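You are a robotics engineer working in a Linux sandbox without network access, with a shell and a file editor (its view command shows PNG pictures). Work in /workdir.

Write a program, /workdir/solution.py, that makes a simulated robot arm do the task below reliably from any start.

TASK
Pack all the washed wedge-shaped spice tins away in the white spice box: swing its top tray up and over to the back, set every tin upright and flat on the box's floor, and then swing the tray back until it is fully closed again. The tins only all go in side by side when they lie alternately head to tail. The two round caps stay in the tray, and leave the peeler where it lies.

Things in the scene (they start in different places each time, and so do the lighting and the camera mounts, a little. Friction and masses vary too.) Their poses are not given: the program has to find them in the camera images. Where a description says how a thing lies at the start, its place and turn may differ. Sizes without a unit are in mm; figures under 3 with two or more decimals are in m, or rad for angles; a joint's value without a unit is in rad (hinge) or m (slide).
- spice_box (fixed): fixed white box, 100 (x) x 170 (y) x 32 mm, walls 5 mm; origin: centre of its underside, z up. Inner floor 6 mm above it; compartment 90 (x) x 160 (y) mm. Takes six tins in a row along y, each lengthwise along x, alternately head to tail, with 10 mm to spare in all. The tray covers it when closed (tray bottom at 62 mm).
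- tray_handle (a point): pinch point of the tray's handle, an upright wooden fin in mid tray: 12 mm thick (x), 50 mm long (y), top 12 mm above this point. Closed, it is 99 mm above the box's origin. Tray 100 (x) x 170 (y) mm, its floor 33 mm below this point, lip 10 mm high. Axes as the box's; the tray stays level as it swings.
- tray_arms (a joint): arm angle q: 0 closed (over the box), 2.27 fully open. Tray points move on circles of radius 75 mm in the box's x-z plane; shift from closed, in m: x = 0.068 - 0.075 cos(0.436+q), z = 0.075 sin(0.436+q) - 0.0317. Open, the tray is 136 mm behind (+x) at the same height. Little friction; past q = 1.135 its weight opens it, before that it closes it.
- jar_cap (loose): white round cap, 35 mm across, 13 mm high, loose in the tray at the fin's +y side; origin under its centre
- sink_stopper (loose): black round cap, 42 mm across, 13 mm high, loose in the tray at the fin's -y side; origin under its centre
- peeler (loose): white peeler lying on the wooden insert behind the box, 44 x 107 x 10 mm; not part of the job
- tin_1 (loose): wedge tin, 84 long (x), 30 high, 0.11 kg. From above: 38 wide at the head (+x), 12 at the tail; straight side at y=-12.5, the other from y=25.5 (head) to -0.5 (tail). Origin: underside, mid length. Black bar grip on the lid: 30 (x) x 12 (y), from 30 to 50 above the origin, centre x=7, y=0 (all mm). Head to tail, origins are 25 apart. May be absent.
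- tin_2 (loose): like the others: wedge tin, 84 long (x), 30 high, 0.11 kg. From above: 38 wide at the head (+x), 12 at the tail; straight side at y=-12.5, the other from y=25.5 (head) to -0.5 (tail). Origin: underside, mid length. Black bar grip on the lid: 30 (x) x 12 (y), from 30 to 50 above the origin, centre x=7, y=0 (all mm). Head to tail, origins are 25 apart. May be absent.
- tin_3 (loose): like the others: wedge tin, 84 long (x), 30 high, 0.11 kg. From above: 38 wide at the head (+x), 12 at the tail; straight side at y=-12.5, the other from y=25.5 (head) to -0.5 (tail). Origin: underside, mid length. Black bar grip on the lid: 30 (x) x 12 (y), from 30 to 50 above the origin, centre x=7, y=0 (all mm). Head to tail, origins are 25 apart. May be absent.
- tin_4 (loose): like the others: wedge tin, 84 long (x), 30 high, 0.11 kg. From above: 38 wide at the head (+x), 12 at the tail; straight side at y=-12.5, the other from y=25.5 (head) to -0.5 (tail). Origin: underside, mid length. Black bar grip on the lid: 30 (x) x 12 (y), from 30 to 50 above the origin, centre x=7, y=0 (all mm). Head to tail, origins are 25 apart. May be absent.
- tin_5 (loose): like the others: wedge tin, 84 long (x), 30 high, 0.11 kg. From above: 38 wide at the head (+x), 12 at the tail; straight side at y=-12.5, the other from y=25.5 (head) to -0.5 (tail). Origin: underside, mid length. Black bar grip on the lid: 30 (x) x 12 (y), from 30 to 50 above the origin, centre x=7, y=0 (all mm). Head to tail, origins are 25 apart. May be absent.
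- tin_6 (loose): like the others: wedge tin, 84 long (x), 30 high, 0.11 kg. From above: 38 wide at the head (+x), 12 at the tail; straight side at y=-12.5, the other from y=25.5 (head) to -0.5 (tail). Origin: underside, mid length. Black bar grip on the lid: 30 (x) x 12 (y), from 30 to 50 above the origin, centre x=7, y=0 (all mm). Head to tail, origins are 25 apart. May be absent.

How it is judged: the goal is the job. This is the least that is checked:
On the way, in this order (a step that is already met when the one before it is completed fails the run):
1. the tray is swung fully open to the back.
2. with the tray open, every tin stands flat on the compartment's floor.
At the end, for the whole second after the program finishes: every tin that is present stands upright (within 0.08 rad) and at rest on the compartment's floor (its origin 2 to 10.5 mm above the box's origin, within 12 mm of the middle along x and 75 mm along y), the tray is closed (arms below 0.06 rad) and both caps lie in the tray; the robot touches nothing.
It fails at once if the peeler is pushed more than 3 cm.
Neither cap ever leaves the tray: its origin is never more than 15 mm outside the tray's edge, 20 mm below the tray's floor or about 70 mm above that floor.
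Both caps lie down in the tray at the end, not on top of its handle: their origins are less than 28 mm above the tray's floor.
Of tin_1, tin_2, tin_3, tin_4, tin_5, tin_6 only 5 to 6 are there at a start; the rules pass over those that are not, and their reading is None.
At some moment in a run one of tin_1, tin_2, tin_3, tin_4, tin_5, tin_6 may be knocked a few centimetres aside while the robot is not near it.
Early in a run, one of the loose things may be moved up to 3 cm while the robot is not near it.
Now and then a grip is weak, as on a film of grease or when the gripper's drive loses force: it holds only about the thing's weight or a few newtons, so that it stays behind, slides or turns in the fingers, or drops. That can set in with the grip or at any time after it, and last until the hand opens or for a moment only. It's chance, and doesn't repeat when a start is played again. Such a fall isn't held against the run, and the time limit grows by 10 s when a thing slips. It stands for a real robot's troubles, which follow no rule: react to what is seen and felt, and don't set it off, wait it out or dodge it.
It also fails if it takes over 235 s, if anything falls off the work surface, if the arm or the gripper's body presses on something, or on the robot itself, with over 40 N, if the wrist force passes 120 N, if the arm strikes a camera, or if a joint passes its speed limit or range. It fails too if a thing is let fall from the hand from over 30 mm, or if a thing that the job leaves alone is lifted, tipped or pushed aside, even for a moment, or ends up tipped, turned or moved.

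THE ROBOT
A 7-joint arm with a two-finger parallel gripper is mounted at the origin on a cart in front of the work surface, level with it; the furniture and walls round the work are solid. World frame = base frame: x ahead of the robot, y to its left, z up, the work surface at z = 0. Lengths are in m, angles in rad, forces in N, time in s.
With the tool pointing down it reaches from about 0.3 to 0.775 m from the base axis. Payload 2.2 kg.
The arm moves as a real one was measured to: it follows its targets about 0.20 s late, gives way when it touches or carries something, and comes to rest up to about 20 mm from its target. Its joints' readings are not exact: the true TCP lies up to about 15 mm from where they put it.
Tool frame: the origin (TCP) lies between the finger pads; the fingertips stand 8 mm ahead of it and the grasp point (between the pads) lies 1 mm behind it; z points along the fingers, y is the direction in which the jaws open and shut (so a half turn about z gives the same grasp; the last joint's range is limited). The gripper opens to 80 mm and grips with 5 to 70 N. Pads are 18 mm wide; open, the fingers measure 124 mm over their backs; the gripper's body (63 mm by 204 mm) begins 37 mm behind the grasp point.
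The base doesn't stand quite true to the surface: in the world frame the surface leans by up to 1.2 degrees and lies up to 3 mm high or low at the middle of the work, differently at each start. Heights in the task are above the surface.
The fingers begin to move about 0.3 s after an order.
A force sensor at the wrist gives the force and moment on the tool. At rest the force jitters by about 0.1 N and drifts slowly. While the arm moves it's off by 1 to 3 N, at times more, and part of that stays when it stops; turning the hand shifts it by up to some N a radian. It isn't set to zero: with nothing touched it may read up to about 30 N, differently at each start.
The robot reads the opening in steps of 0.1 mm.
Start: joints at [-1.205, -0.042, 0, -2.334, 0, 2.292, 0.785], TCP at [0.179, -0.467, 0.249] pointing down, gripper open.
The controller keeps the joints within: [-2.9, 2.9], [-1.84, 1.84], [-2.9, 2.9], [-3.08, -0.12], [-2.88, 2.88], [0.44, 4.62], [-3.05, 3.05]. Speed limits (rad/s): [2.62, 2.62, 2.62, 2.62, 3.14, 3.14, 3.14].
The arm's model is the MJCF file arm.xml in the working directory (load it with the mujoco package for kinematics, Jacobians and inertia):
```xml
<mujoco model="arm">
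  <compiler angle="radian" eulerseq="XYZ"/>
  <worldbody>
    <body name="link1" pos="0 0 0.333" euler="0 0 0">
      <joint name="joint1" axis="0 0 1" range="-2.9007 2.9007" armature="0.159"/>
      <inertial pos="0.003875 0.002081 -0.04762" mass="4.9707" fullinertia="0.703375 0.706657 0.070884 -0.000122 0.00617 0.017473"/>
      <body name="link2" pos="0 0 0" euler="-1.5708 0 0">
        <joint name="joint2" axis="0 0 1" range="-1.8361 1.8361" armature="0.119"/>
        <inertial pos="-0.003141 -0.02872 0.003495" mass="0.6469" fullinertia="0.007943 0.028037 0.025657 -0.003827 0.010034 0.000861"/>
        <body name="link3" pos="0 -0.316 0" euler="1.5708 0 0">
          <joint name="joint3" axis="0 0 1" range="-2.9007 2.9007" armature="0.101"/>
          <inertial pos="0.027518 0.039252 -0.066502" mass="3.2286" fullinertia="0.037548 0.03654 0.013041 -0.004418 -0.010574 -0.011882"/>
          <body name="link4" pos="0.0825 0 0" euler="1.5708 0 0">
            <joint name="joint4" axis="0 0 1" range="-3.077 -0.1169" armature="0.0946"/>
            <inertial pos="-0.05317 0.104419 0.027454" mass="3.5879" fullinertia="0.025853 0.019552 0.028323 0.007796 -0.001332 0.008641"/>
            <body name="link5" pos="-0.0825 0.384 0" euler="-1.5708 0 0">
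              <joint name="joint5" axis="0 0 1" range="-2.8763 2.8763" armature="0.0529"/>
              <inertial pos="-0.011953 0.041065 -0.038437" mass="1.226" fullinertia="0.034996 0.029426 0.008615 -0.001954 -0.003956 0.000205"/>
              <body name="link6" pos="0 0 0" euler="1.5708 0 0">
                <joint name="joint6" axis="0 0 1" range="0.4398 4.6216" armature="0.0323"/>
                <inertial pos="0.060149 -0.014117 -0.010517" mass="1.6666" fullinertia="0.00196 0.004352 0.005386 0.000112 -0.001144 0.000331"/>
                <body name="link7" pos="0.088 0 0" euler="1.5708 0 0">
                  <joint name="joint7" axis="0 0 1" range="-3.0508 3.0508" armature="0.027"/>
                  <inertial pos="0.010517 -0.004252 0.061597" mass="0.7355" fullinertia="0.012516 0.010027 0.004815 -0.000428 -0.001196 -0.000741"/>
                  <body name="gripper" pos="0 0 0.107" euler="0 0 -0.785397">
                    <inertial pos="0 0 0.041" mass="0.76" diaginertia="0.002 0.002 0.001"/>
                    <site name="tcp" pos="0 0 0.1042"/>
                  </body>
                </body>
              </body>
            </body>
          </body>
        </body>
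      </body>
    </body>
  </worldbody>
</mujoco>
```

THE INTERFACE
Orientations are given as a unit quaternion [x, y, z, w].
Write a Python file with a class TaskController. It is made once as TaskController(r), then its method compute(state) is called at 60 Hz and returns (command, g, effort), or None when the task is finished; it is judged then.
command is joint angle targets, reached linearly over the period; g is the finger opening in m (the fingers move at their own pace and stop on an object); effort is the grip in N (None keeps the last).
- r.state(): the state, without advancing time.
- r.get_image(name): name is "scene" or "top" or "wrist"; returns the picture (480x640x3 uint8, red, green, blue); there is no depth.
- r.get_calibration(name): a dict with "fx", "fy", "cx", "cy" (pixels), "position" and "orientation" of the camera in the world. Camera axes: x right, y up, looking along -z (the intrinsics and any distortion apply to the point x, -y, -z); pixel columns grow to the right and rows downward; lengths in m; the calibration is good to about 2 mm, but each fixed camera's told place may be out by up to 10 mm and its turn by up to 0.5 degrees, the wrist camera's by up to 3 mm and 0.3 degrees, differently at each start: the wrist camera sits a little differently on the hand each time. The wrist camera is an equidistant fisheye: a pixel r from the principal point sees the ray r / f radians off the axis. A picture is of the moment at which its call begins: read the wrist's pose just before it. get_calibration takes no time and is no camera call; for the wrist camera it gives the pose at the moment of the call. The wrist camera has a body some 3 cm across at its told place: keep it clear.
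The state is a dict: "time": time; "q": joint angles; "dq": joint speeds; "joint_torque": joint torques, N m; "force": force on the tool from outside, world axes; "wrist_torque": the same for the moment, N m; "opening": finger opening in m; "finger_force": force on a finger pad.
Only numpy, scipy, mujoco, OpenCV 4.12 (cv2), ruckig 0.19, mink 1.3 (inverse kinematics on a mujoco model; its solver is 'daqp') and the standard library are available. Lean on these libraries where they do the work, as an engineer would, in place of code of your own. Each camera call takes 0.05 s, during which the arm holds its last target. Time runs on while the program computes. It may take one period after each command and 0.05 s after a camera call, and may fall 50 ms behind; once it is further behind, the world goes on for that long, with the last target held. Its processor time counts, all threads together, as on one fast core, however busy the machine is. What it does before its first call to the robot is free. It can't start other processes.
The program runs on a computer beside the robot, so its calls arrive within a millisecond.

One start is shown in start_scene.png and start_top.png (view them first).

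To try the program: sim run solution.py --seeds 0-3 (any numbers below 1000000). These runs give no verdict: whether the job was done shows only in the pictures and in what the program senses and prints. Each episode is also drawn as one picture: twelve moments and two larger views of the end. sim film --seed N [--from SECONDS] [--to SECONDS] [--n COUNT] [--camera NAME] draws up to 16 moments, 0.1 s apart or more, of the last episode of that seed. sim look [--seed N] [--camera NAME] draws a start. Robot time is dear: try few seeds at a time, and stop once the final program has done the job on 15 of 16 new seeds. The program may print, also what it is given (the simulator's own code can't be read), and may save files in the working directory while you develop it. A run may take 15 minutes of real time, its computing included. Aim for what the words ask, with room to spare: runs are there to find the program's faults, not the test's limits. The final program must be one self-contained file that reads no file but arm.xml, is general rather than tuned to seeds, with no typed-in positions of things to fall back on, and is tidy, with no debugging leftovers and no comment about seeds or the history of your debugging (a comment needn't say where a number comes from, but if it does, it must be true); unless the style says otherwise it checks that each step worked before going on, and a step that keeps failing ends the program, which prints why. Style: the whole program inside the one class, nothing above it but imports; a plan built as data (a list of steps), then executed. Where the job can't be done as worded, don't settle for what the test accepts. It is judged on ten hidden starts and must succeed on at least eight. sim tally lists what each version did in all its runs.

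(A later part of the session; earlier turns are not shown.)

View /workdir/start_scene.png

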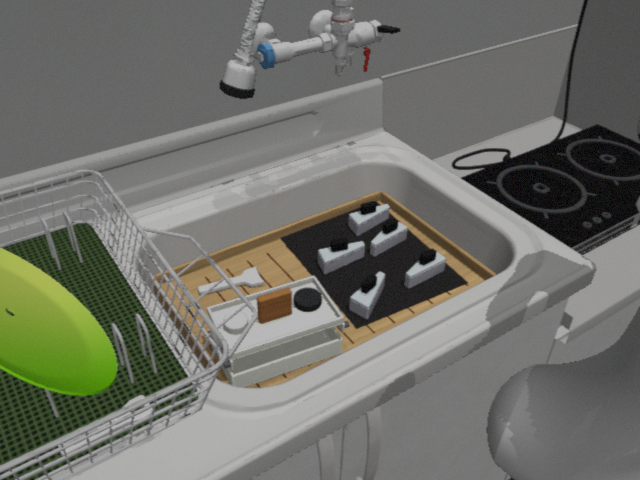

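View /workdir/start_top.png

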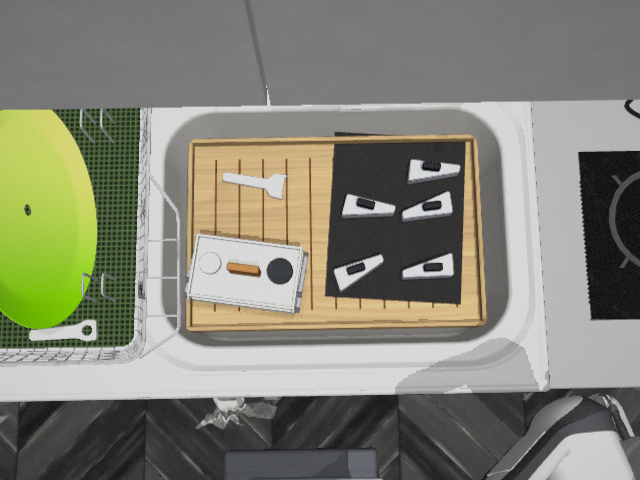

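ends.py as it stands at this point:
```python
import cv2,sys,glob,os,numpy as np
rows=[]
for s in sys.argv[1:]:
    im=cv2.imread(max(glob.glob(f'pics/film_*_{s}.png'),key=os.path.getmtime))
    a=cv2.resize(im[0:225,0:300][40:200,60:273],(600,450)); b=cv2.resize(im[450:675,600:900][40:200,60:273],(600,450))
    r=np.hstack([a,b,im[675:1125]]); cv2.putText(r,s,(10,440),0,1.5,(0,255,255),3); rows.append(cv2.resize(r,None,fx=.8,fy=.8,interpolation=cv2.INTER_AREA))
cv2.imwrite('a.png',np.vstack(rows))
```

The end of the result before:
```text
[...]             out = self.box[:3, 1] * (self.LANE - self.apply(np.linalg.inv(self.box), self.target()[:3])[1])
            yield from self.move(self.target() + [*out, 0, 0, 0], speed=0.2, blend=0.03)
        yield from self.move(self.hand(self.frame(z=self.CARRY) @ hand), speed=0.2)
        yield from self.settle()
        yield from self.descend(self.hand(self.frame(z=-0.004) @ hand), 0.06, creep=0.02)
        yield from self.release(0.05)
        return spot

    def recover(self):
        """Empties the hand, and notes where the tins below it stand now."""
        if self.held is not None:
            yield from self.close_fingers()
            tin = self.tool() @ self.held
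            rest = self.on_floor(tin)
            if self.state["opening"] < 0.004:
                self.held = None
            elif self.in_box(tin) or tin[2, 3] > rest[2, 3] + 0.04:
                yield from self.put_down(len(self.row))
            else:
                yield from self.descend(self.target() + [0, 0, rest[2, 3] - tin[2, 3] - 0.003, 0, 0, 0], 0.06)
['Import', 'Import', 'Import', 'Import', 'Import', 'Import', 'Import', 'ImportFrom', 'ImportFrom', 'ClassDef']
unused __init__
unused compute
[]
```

```bash
cd /workdir; md5sum solution.py; sim run solution.py --seeds 120-123 | grep -v "drawn\|printed" | sed 's/(forces.*limit)//' | cut -c1-160; python ends.py 120 121 122 123
```

View /workdir/a.png

```text
181b5aa65d46dc98a5a88bd6e25393de  solution.py
seed 120: ran (117.14 s, 5.97 s of it while the program computed)
  peaks : {'wrist_N': 8.5, 'joint_speed': 0.57}
    Done: 5 tins packed and the tray closed
seed 121: ran (124.07 s, 6.71 s of it while the program computed)
  peaks : {'wrist_N': 8.18, 'joint_speed': 0.57}
    Done: 6 tins packed and the tray closed
seed 122: ran (114.67 s, 5.31 s of it while the program computed)
  peaks : {'wrist_N': 7.06, 'joint_speed': 0.57}
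    Done: 5 tins packed and the tray closed
seed 123: ran (129.39 s, 6.08 s of it while the program computed)
  peaks : {'wrist_N': 6.8, 'joint_speed': 0.52}
    Done: 5 tins packed and the tray closed
4 run
```

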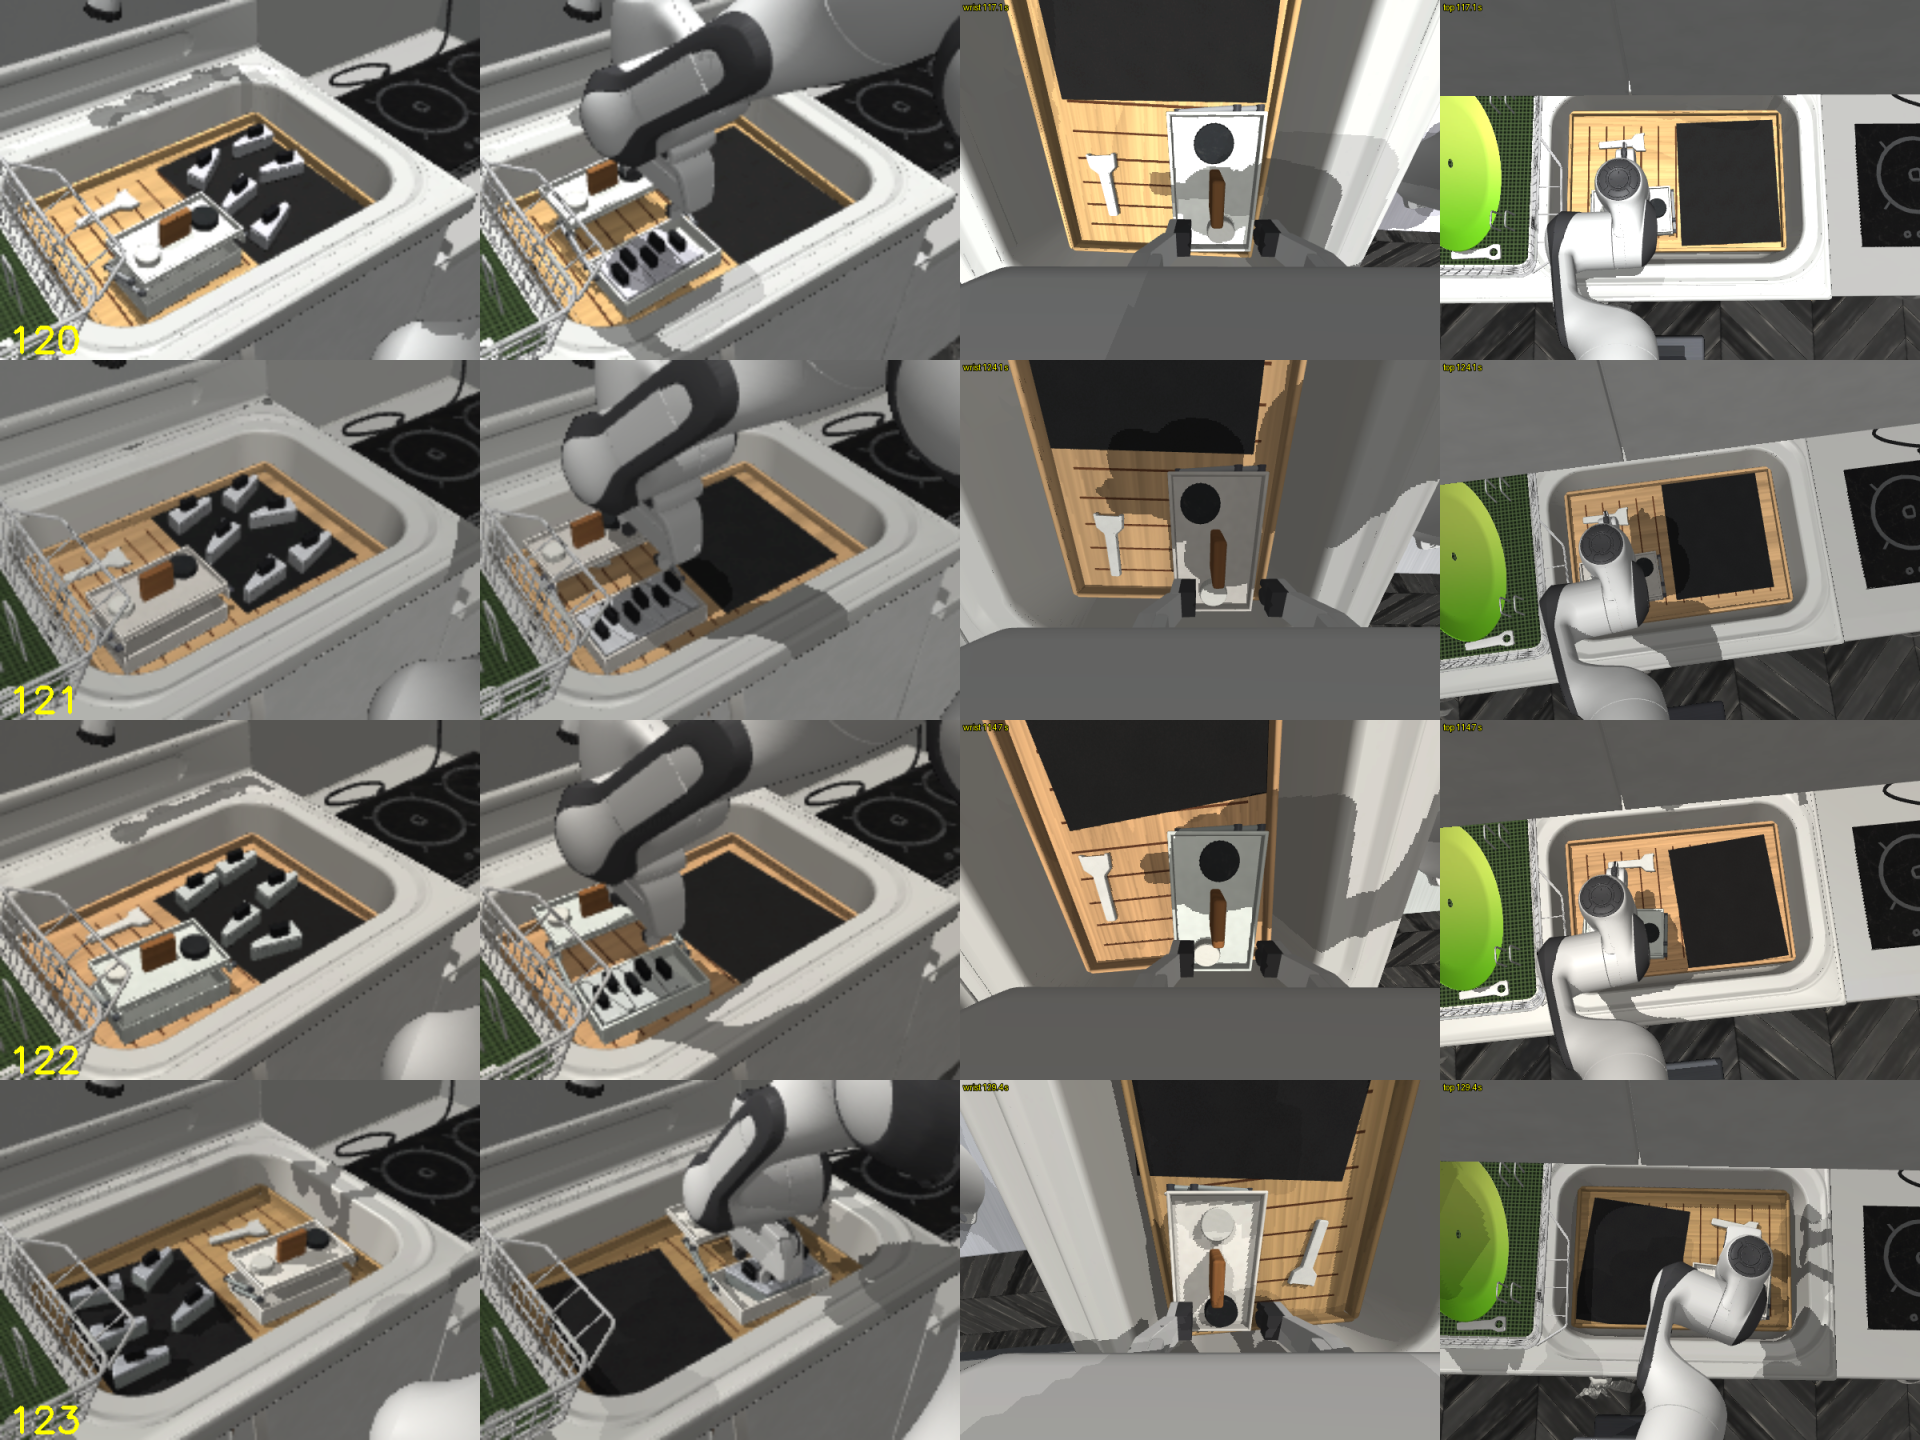

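```bash
cd /workdir; sim run solution.py --seeds 124-127 | grep -v "drawn\|printed" | sed 's/(forces.*limit)//' | cut -c1-160; python ends.py 124 125 126 127
```

View /workdir/a.png

```text
seed 124: ran (107.83 s, 5.83 s of it while the program computed)
  peaks : {'wrist_N': 7.6, 'joint_speed': 0.55}
    Done: 5 tins packed and the tray closed
seed 125: ran (132.47 s, 7.22 s of it while the program computed)
  peaks : {'wrist_N': 6.85, 'joint_speed': 0.54}
    Done: 6 tins packed and the tray closed
seed 126: ran (132.42 s, 7.51 s of it while the program computed)
  peaks : {'wrist_N': 7.9, 'joint_speed': 0.56}
    39.1 s, fill place 2: the grip on the tin went weak
    Done: 6 tins packed and the tray closed
seed 127: ran (121.6 s, 6.32 s of it while the program computed)
  peaks : {'wrist_N': 7.28, 'joint_speed': 0.58}
    Done: 5 tins packed and the tray closed
4 run
```

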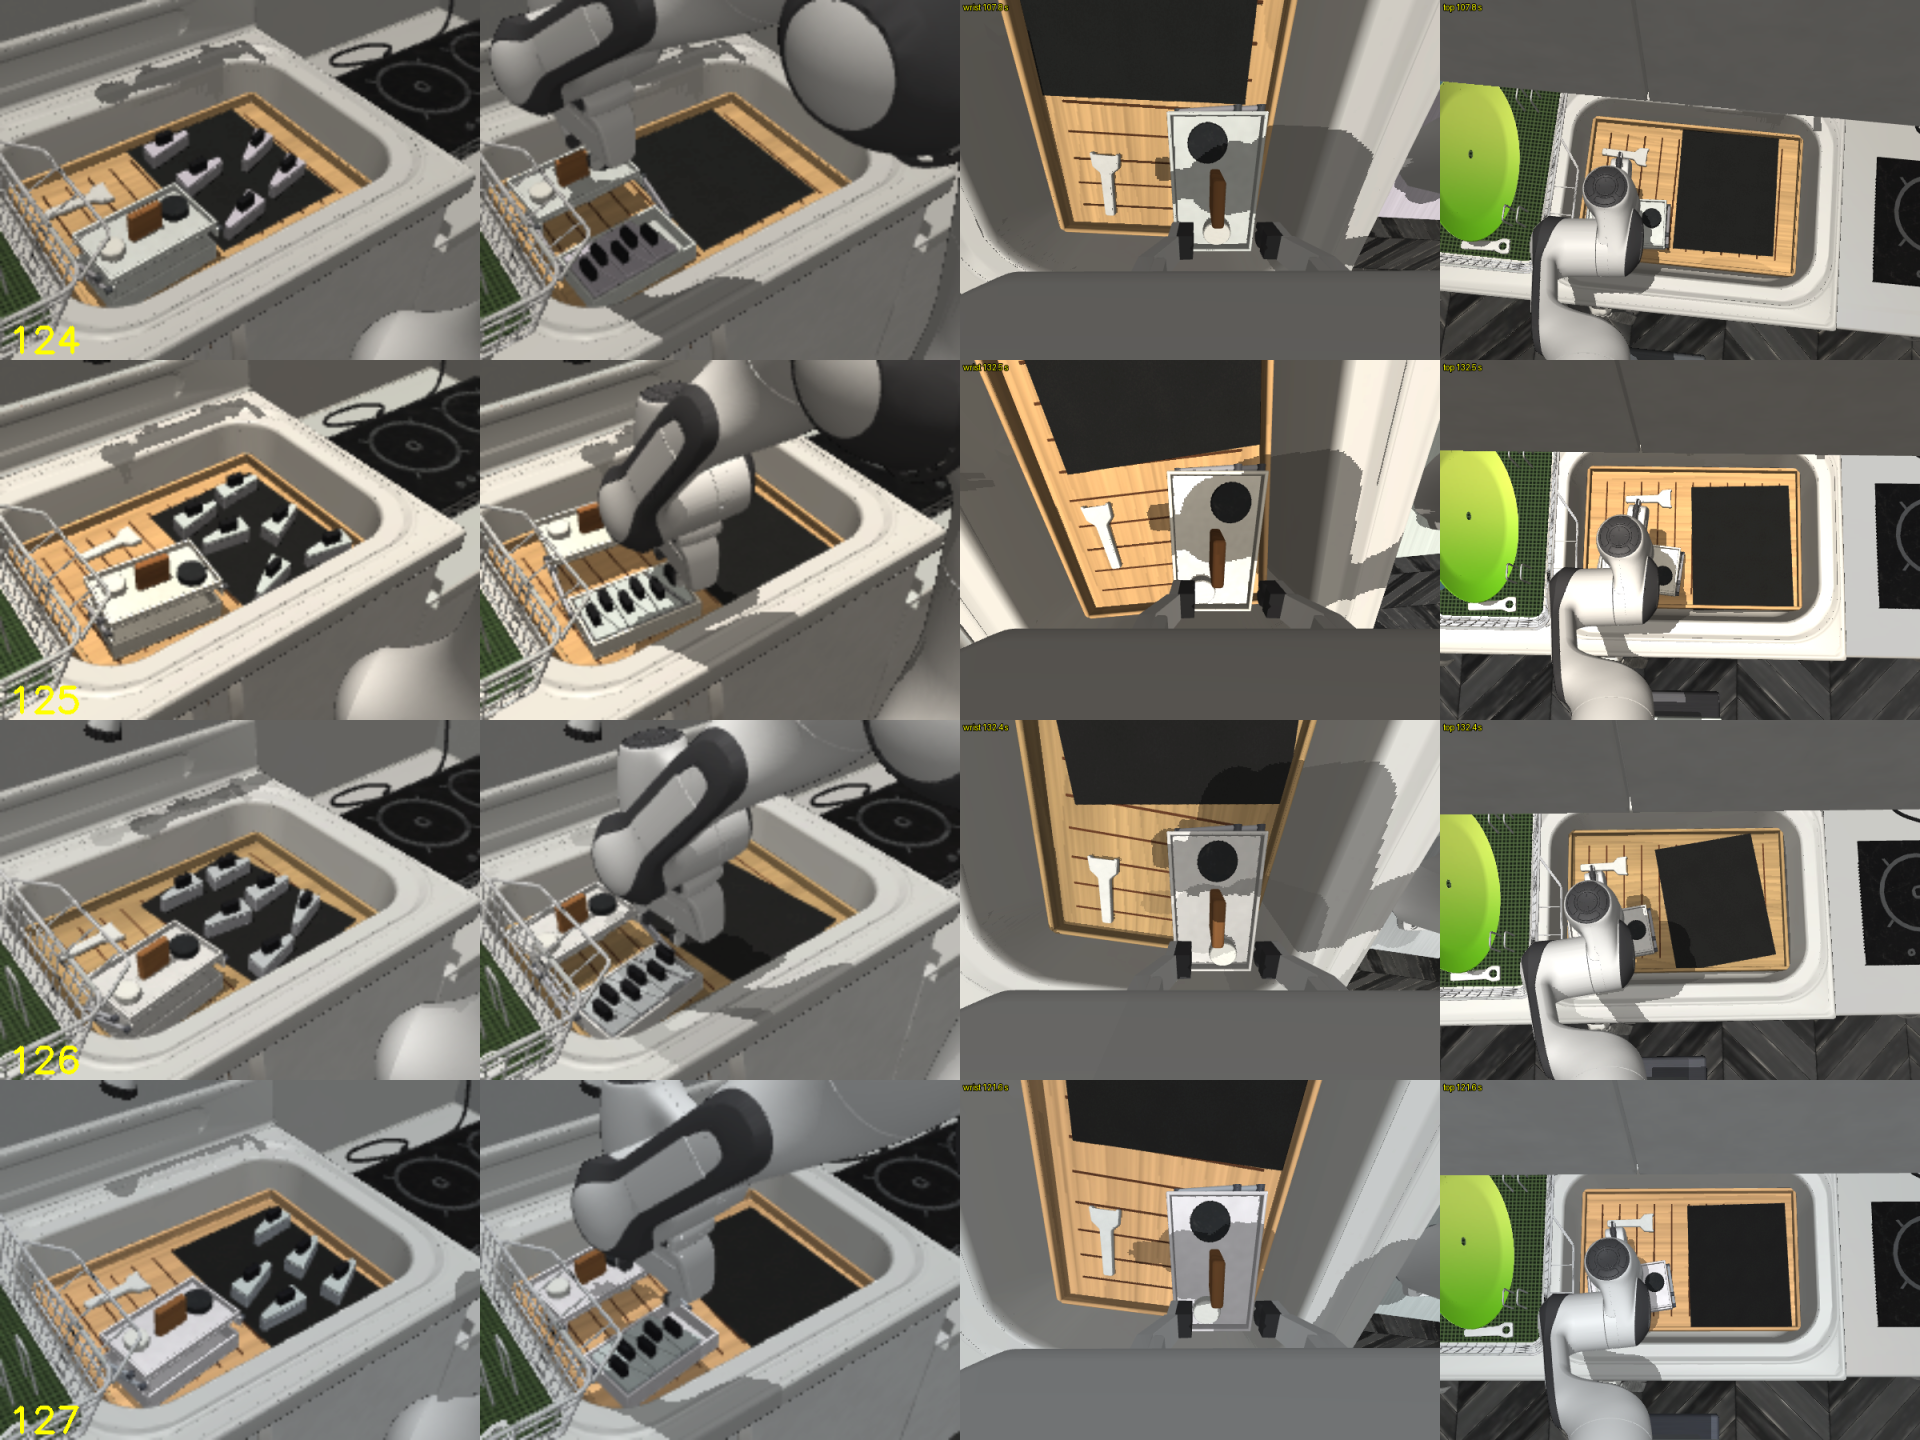

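```bash
cd /workdir; sim run solution.py --seeds 128-131 | grep -v "drawn\|printed" | sed 's/(forces.*limit)//' | cut -c1-160; python ends.py 128 129 130 131
```

View /workdir/a.png

```text
seed 128: ran (121.77 s, 7.1 s of it while the program computed)
  peaks : {'wrist_N': 7.96, 'joint_speed': 0.57}
    Done: 6 tins packed and the tray closed
seed 129: ran (173.29 s, 9.74 s of it while the program computed)
  peaks : {'wrist_N': 8.61, 'joint_speed': 0.5}
    58.6 s, fill place 3: the grip on the tin went weak
    121.0 s, fill place 5: the grip on the tin went weak
    Done: 6 tins packed and the tray closed
seed 130: ran (143.83 s, 6.1 s of it while the program computed)
  peaks : {'wrist_N': 10.55, 'joint_speed': 0.51}
    107.8 s, fill place 5: the grip on the tin went weak
    Done: 5 tins packed and the tray closed
seed 131: ran (137.02 s, 8.43 s of it while the program computed)
  peaks : {'wrist_N': 9.06, 'joint_speed': 0.56}
    92.3 s, fill place 5: the grip on the tin went weak
    Done: 6 tins packed and the tray closed
4 run
```

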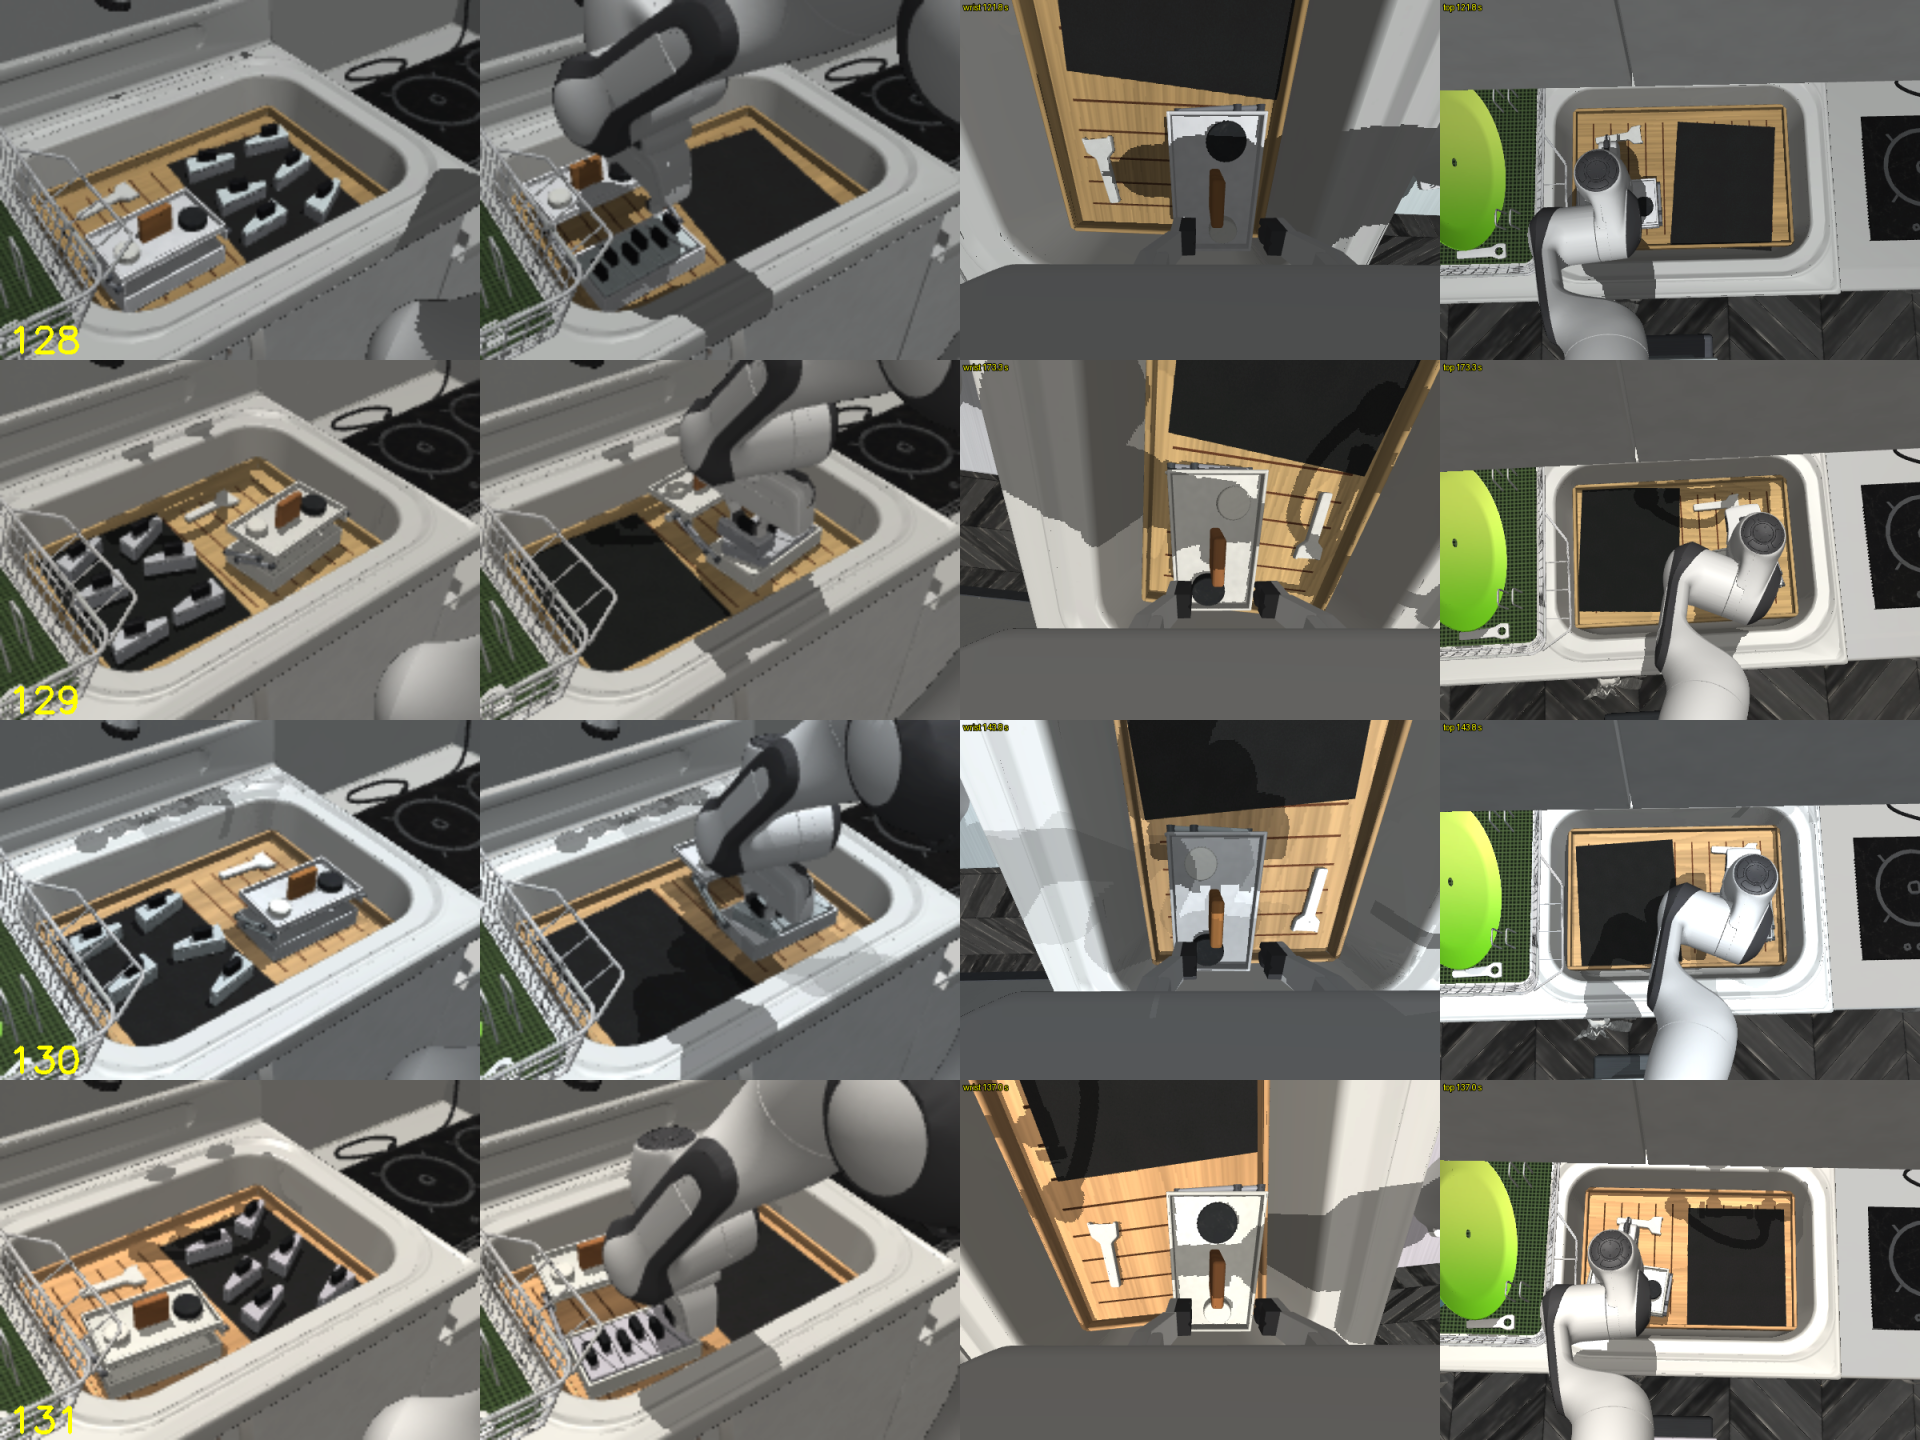

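```bash
cd /workdir; sim run solution.py --seeds 132-135 | grep -v "drawn\|printed" | sed 's/(forces.*limit)//' | cut -c1-160; python ends.py 132 133 134 135; md5sum solution.py; sim tally | tail -14 | cut -c1-220
```

View /workdir/a.png

```text
seed 132: ran (147.61 s, 9.31 s of it while the program computed)
  peaks : {'wrist_N': 6.43, 'joint_speed': 0.57}
    25.5 s, fill place 1: the grip on the tin went weak
    69.4 s, fill place 3: the grip on the tin went weak
    Done: 6 tins packed and the tray closed
seed 133: ran (135.14 s, 7.52 s of it while the program computed)
  peaks : {'wrist_N': 6.74, 'joint_speed': 0.56}
    58.4 s, fill place 3: the grip on the tin went weak
    Done: 6 tins packed and the tray closed
seed 134: ran (134.49 s, 8.14 s of it while the program computed)
  peaks : {'wrist_N': 9.67, 'joint_speed': 0.59}
    39.5 s, fill place 2: the grip on the tin went weak
    Done: 6 tins packed and the tray closed
seed 135: ran (154.82 s, 9.21 s of it while the program computed)
  peaks : {'wrist_N': 7.19, 'joint_speed': 0.6}
    76.8 s, fill place 4: the grip on the tin went weak
    103.9 s, fill place 5: the hand met something above the tin
    Done: 6 tins packed and the tray closed
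4 run
181b5aa65d46dc98a5a88bd6e25393de  solution.py
versions 1-17: 46 runs
version 18, solution.py: 4 runs, on seeds 100-103; peak wrist force 8 N, highest fall 1 mm, largest shift of a thing to be left alone 0 mm
version 19, w.py: 1 runs, on seeds 103; peak wrist force 2 N, highest fall 0 mm, largest shift of a thing to be left alone 0 mm
version 20, ws.py: 24 runs, on seeds 200-223; peak wrist force 2 N, highest fall 0 mm, largest shift of a thing to be left alone 0 mm
version 21, w.py: 2 runs, on seeds 100,103; peak wrist force 8 N, highest fall 1 mm, largest shift of a thing to be left alone 0 mm
version 22, w.py: 1 runs, on seeds 100; peak wrist force 8 N, highest fall 0 mm, largest shift of a thing to be left alone 0 mm
version 23, solution.py: 4 runs, on seeds 104-107; peak wrist force 9 N, highest fall 6 mm, largest shift of a thing to be left alone 0 mm
version 24, w.py: 1 runs, on seeds 106; peak wrist force 7 N, highest fall 0 mm, largest shift of a thing to be left alone 0 mm
version 25, w.py: 2 runs, on seeds 106,219; peak wrist force 7 N, highest fall 1 mm, largest shift of a thing to be left alone 0 mm
version 26, solution.py: 12 runs, on seeds 108-119; peak wrist force 10 N, highest fall 1 mm, largest shift of a thing to be left alone 2 mm
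version 27, w.py: 3 runs, on seeds 114,117-118; peak wrist force 18 N, highest fall 3 mm, largest shift of a thing to be left alone 2 mm
version 28, w.py: 1 runs, on seeds 118; peak wrist force 9 N, highest fall 0 mm, largest shift of a thing to be left alone 2 mm
version 29, solution.py as it stands: 16 runs, on seeds 120-135; peak wrist force 11 N, highest fall 1 mm, largest shift of a thing to be left alone 0 mm
```

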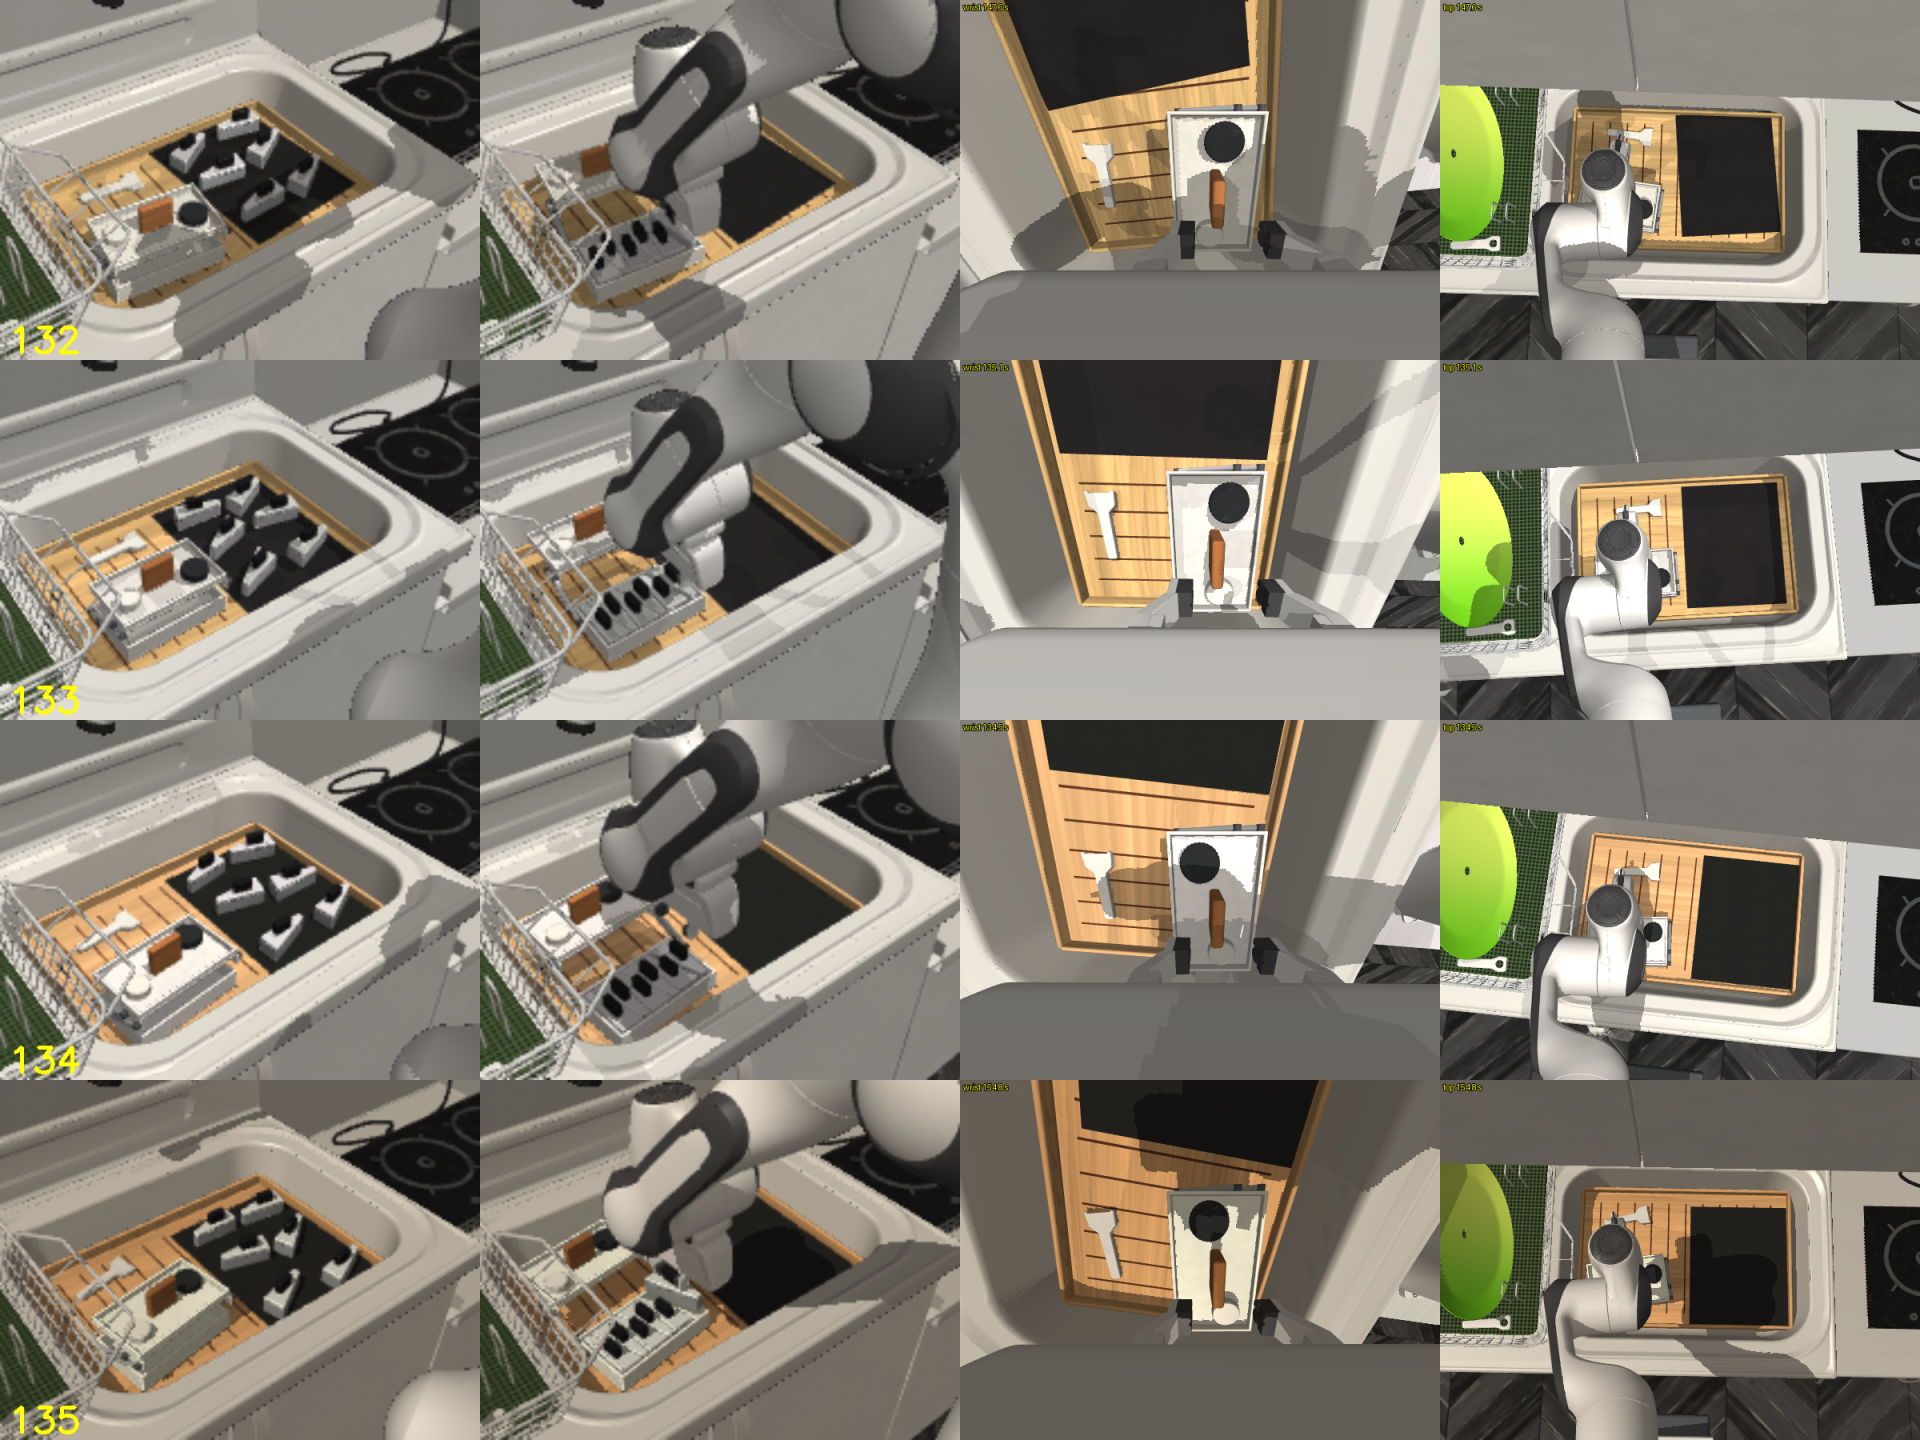

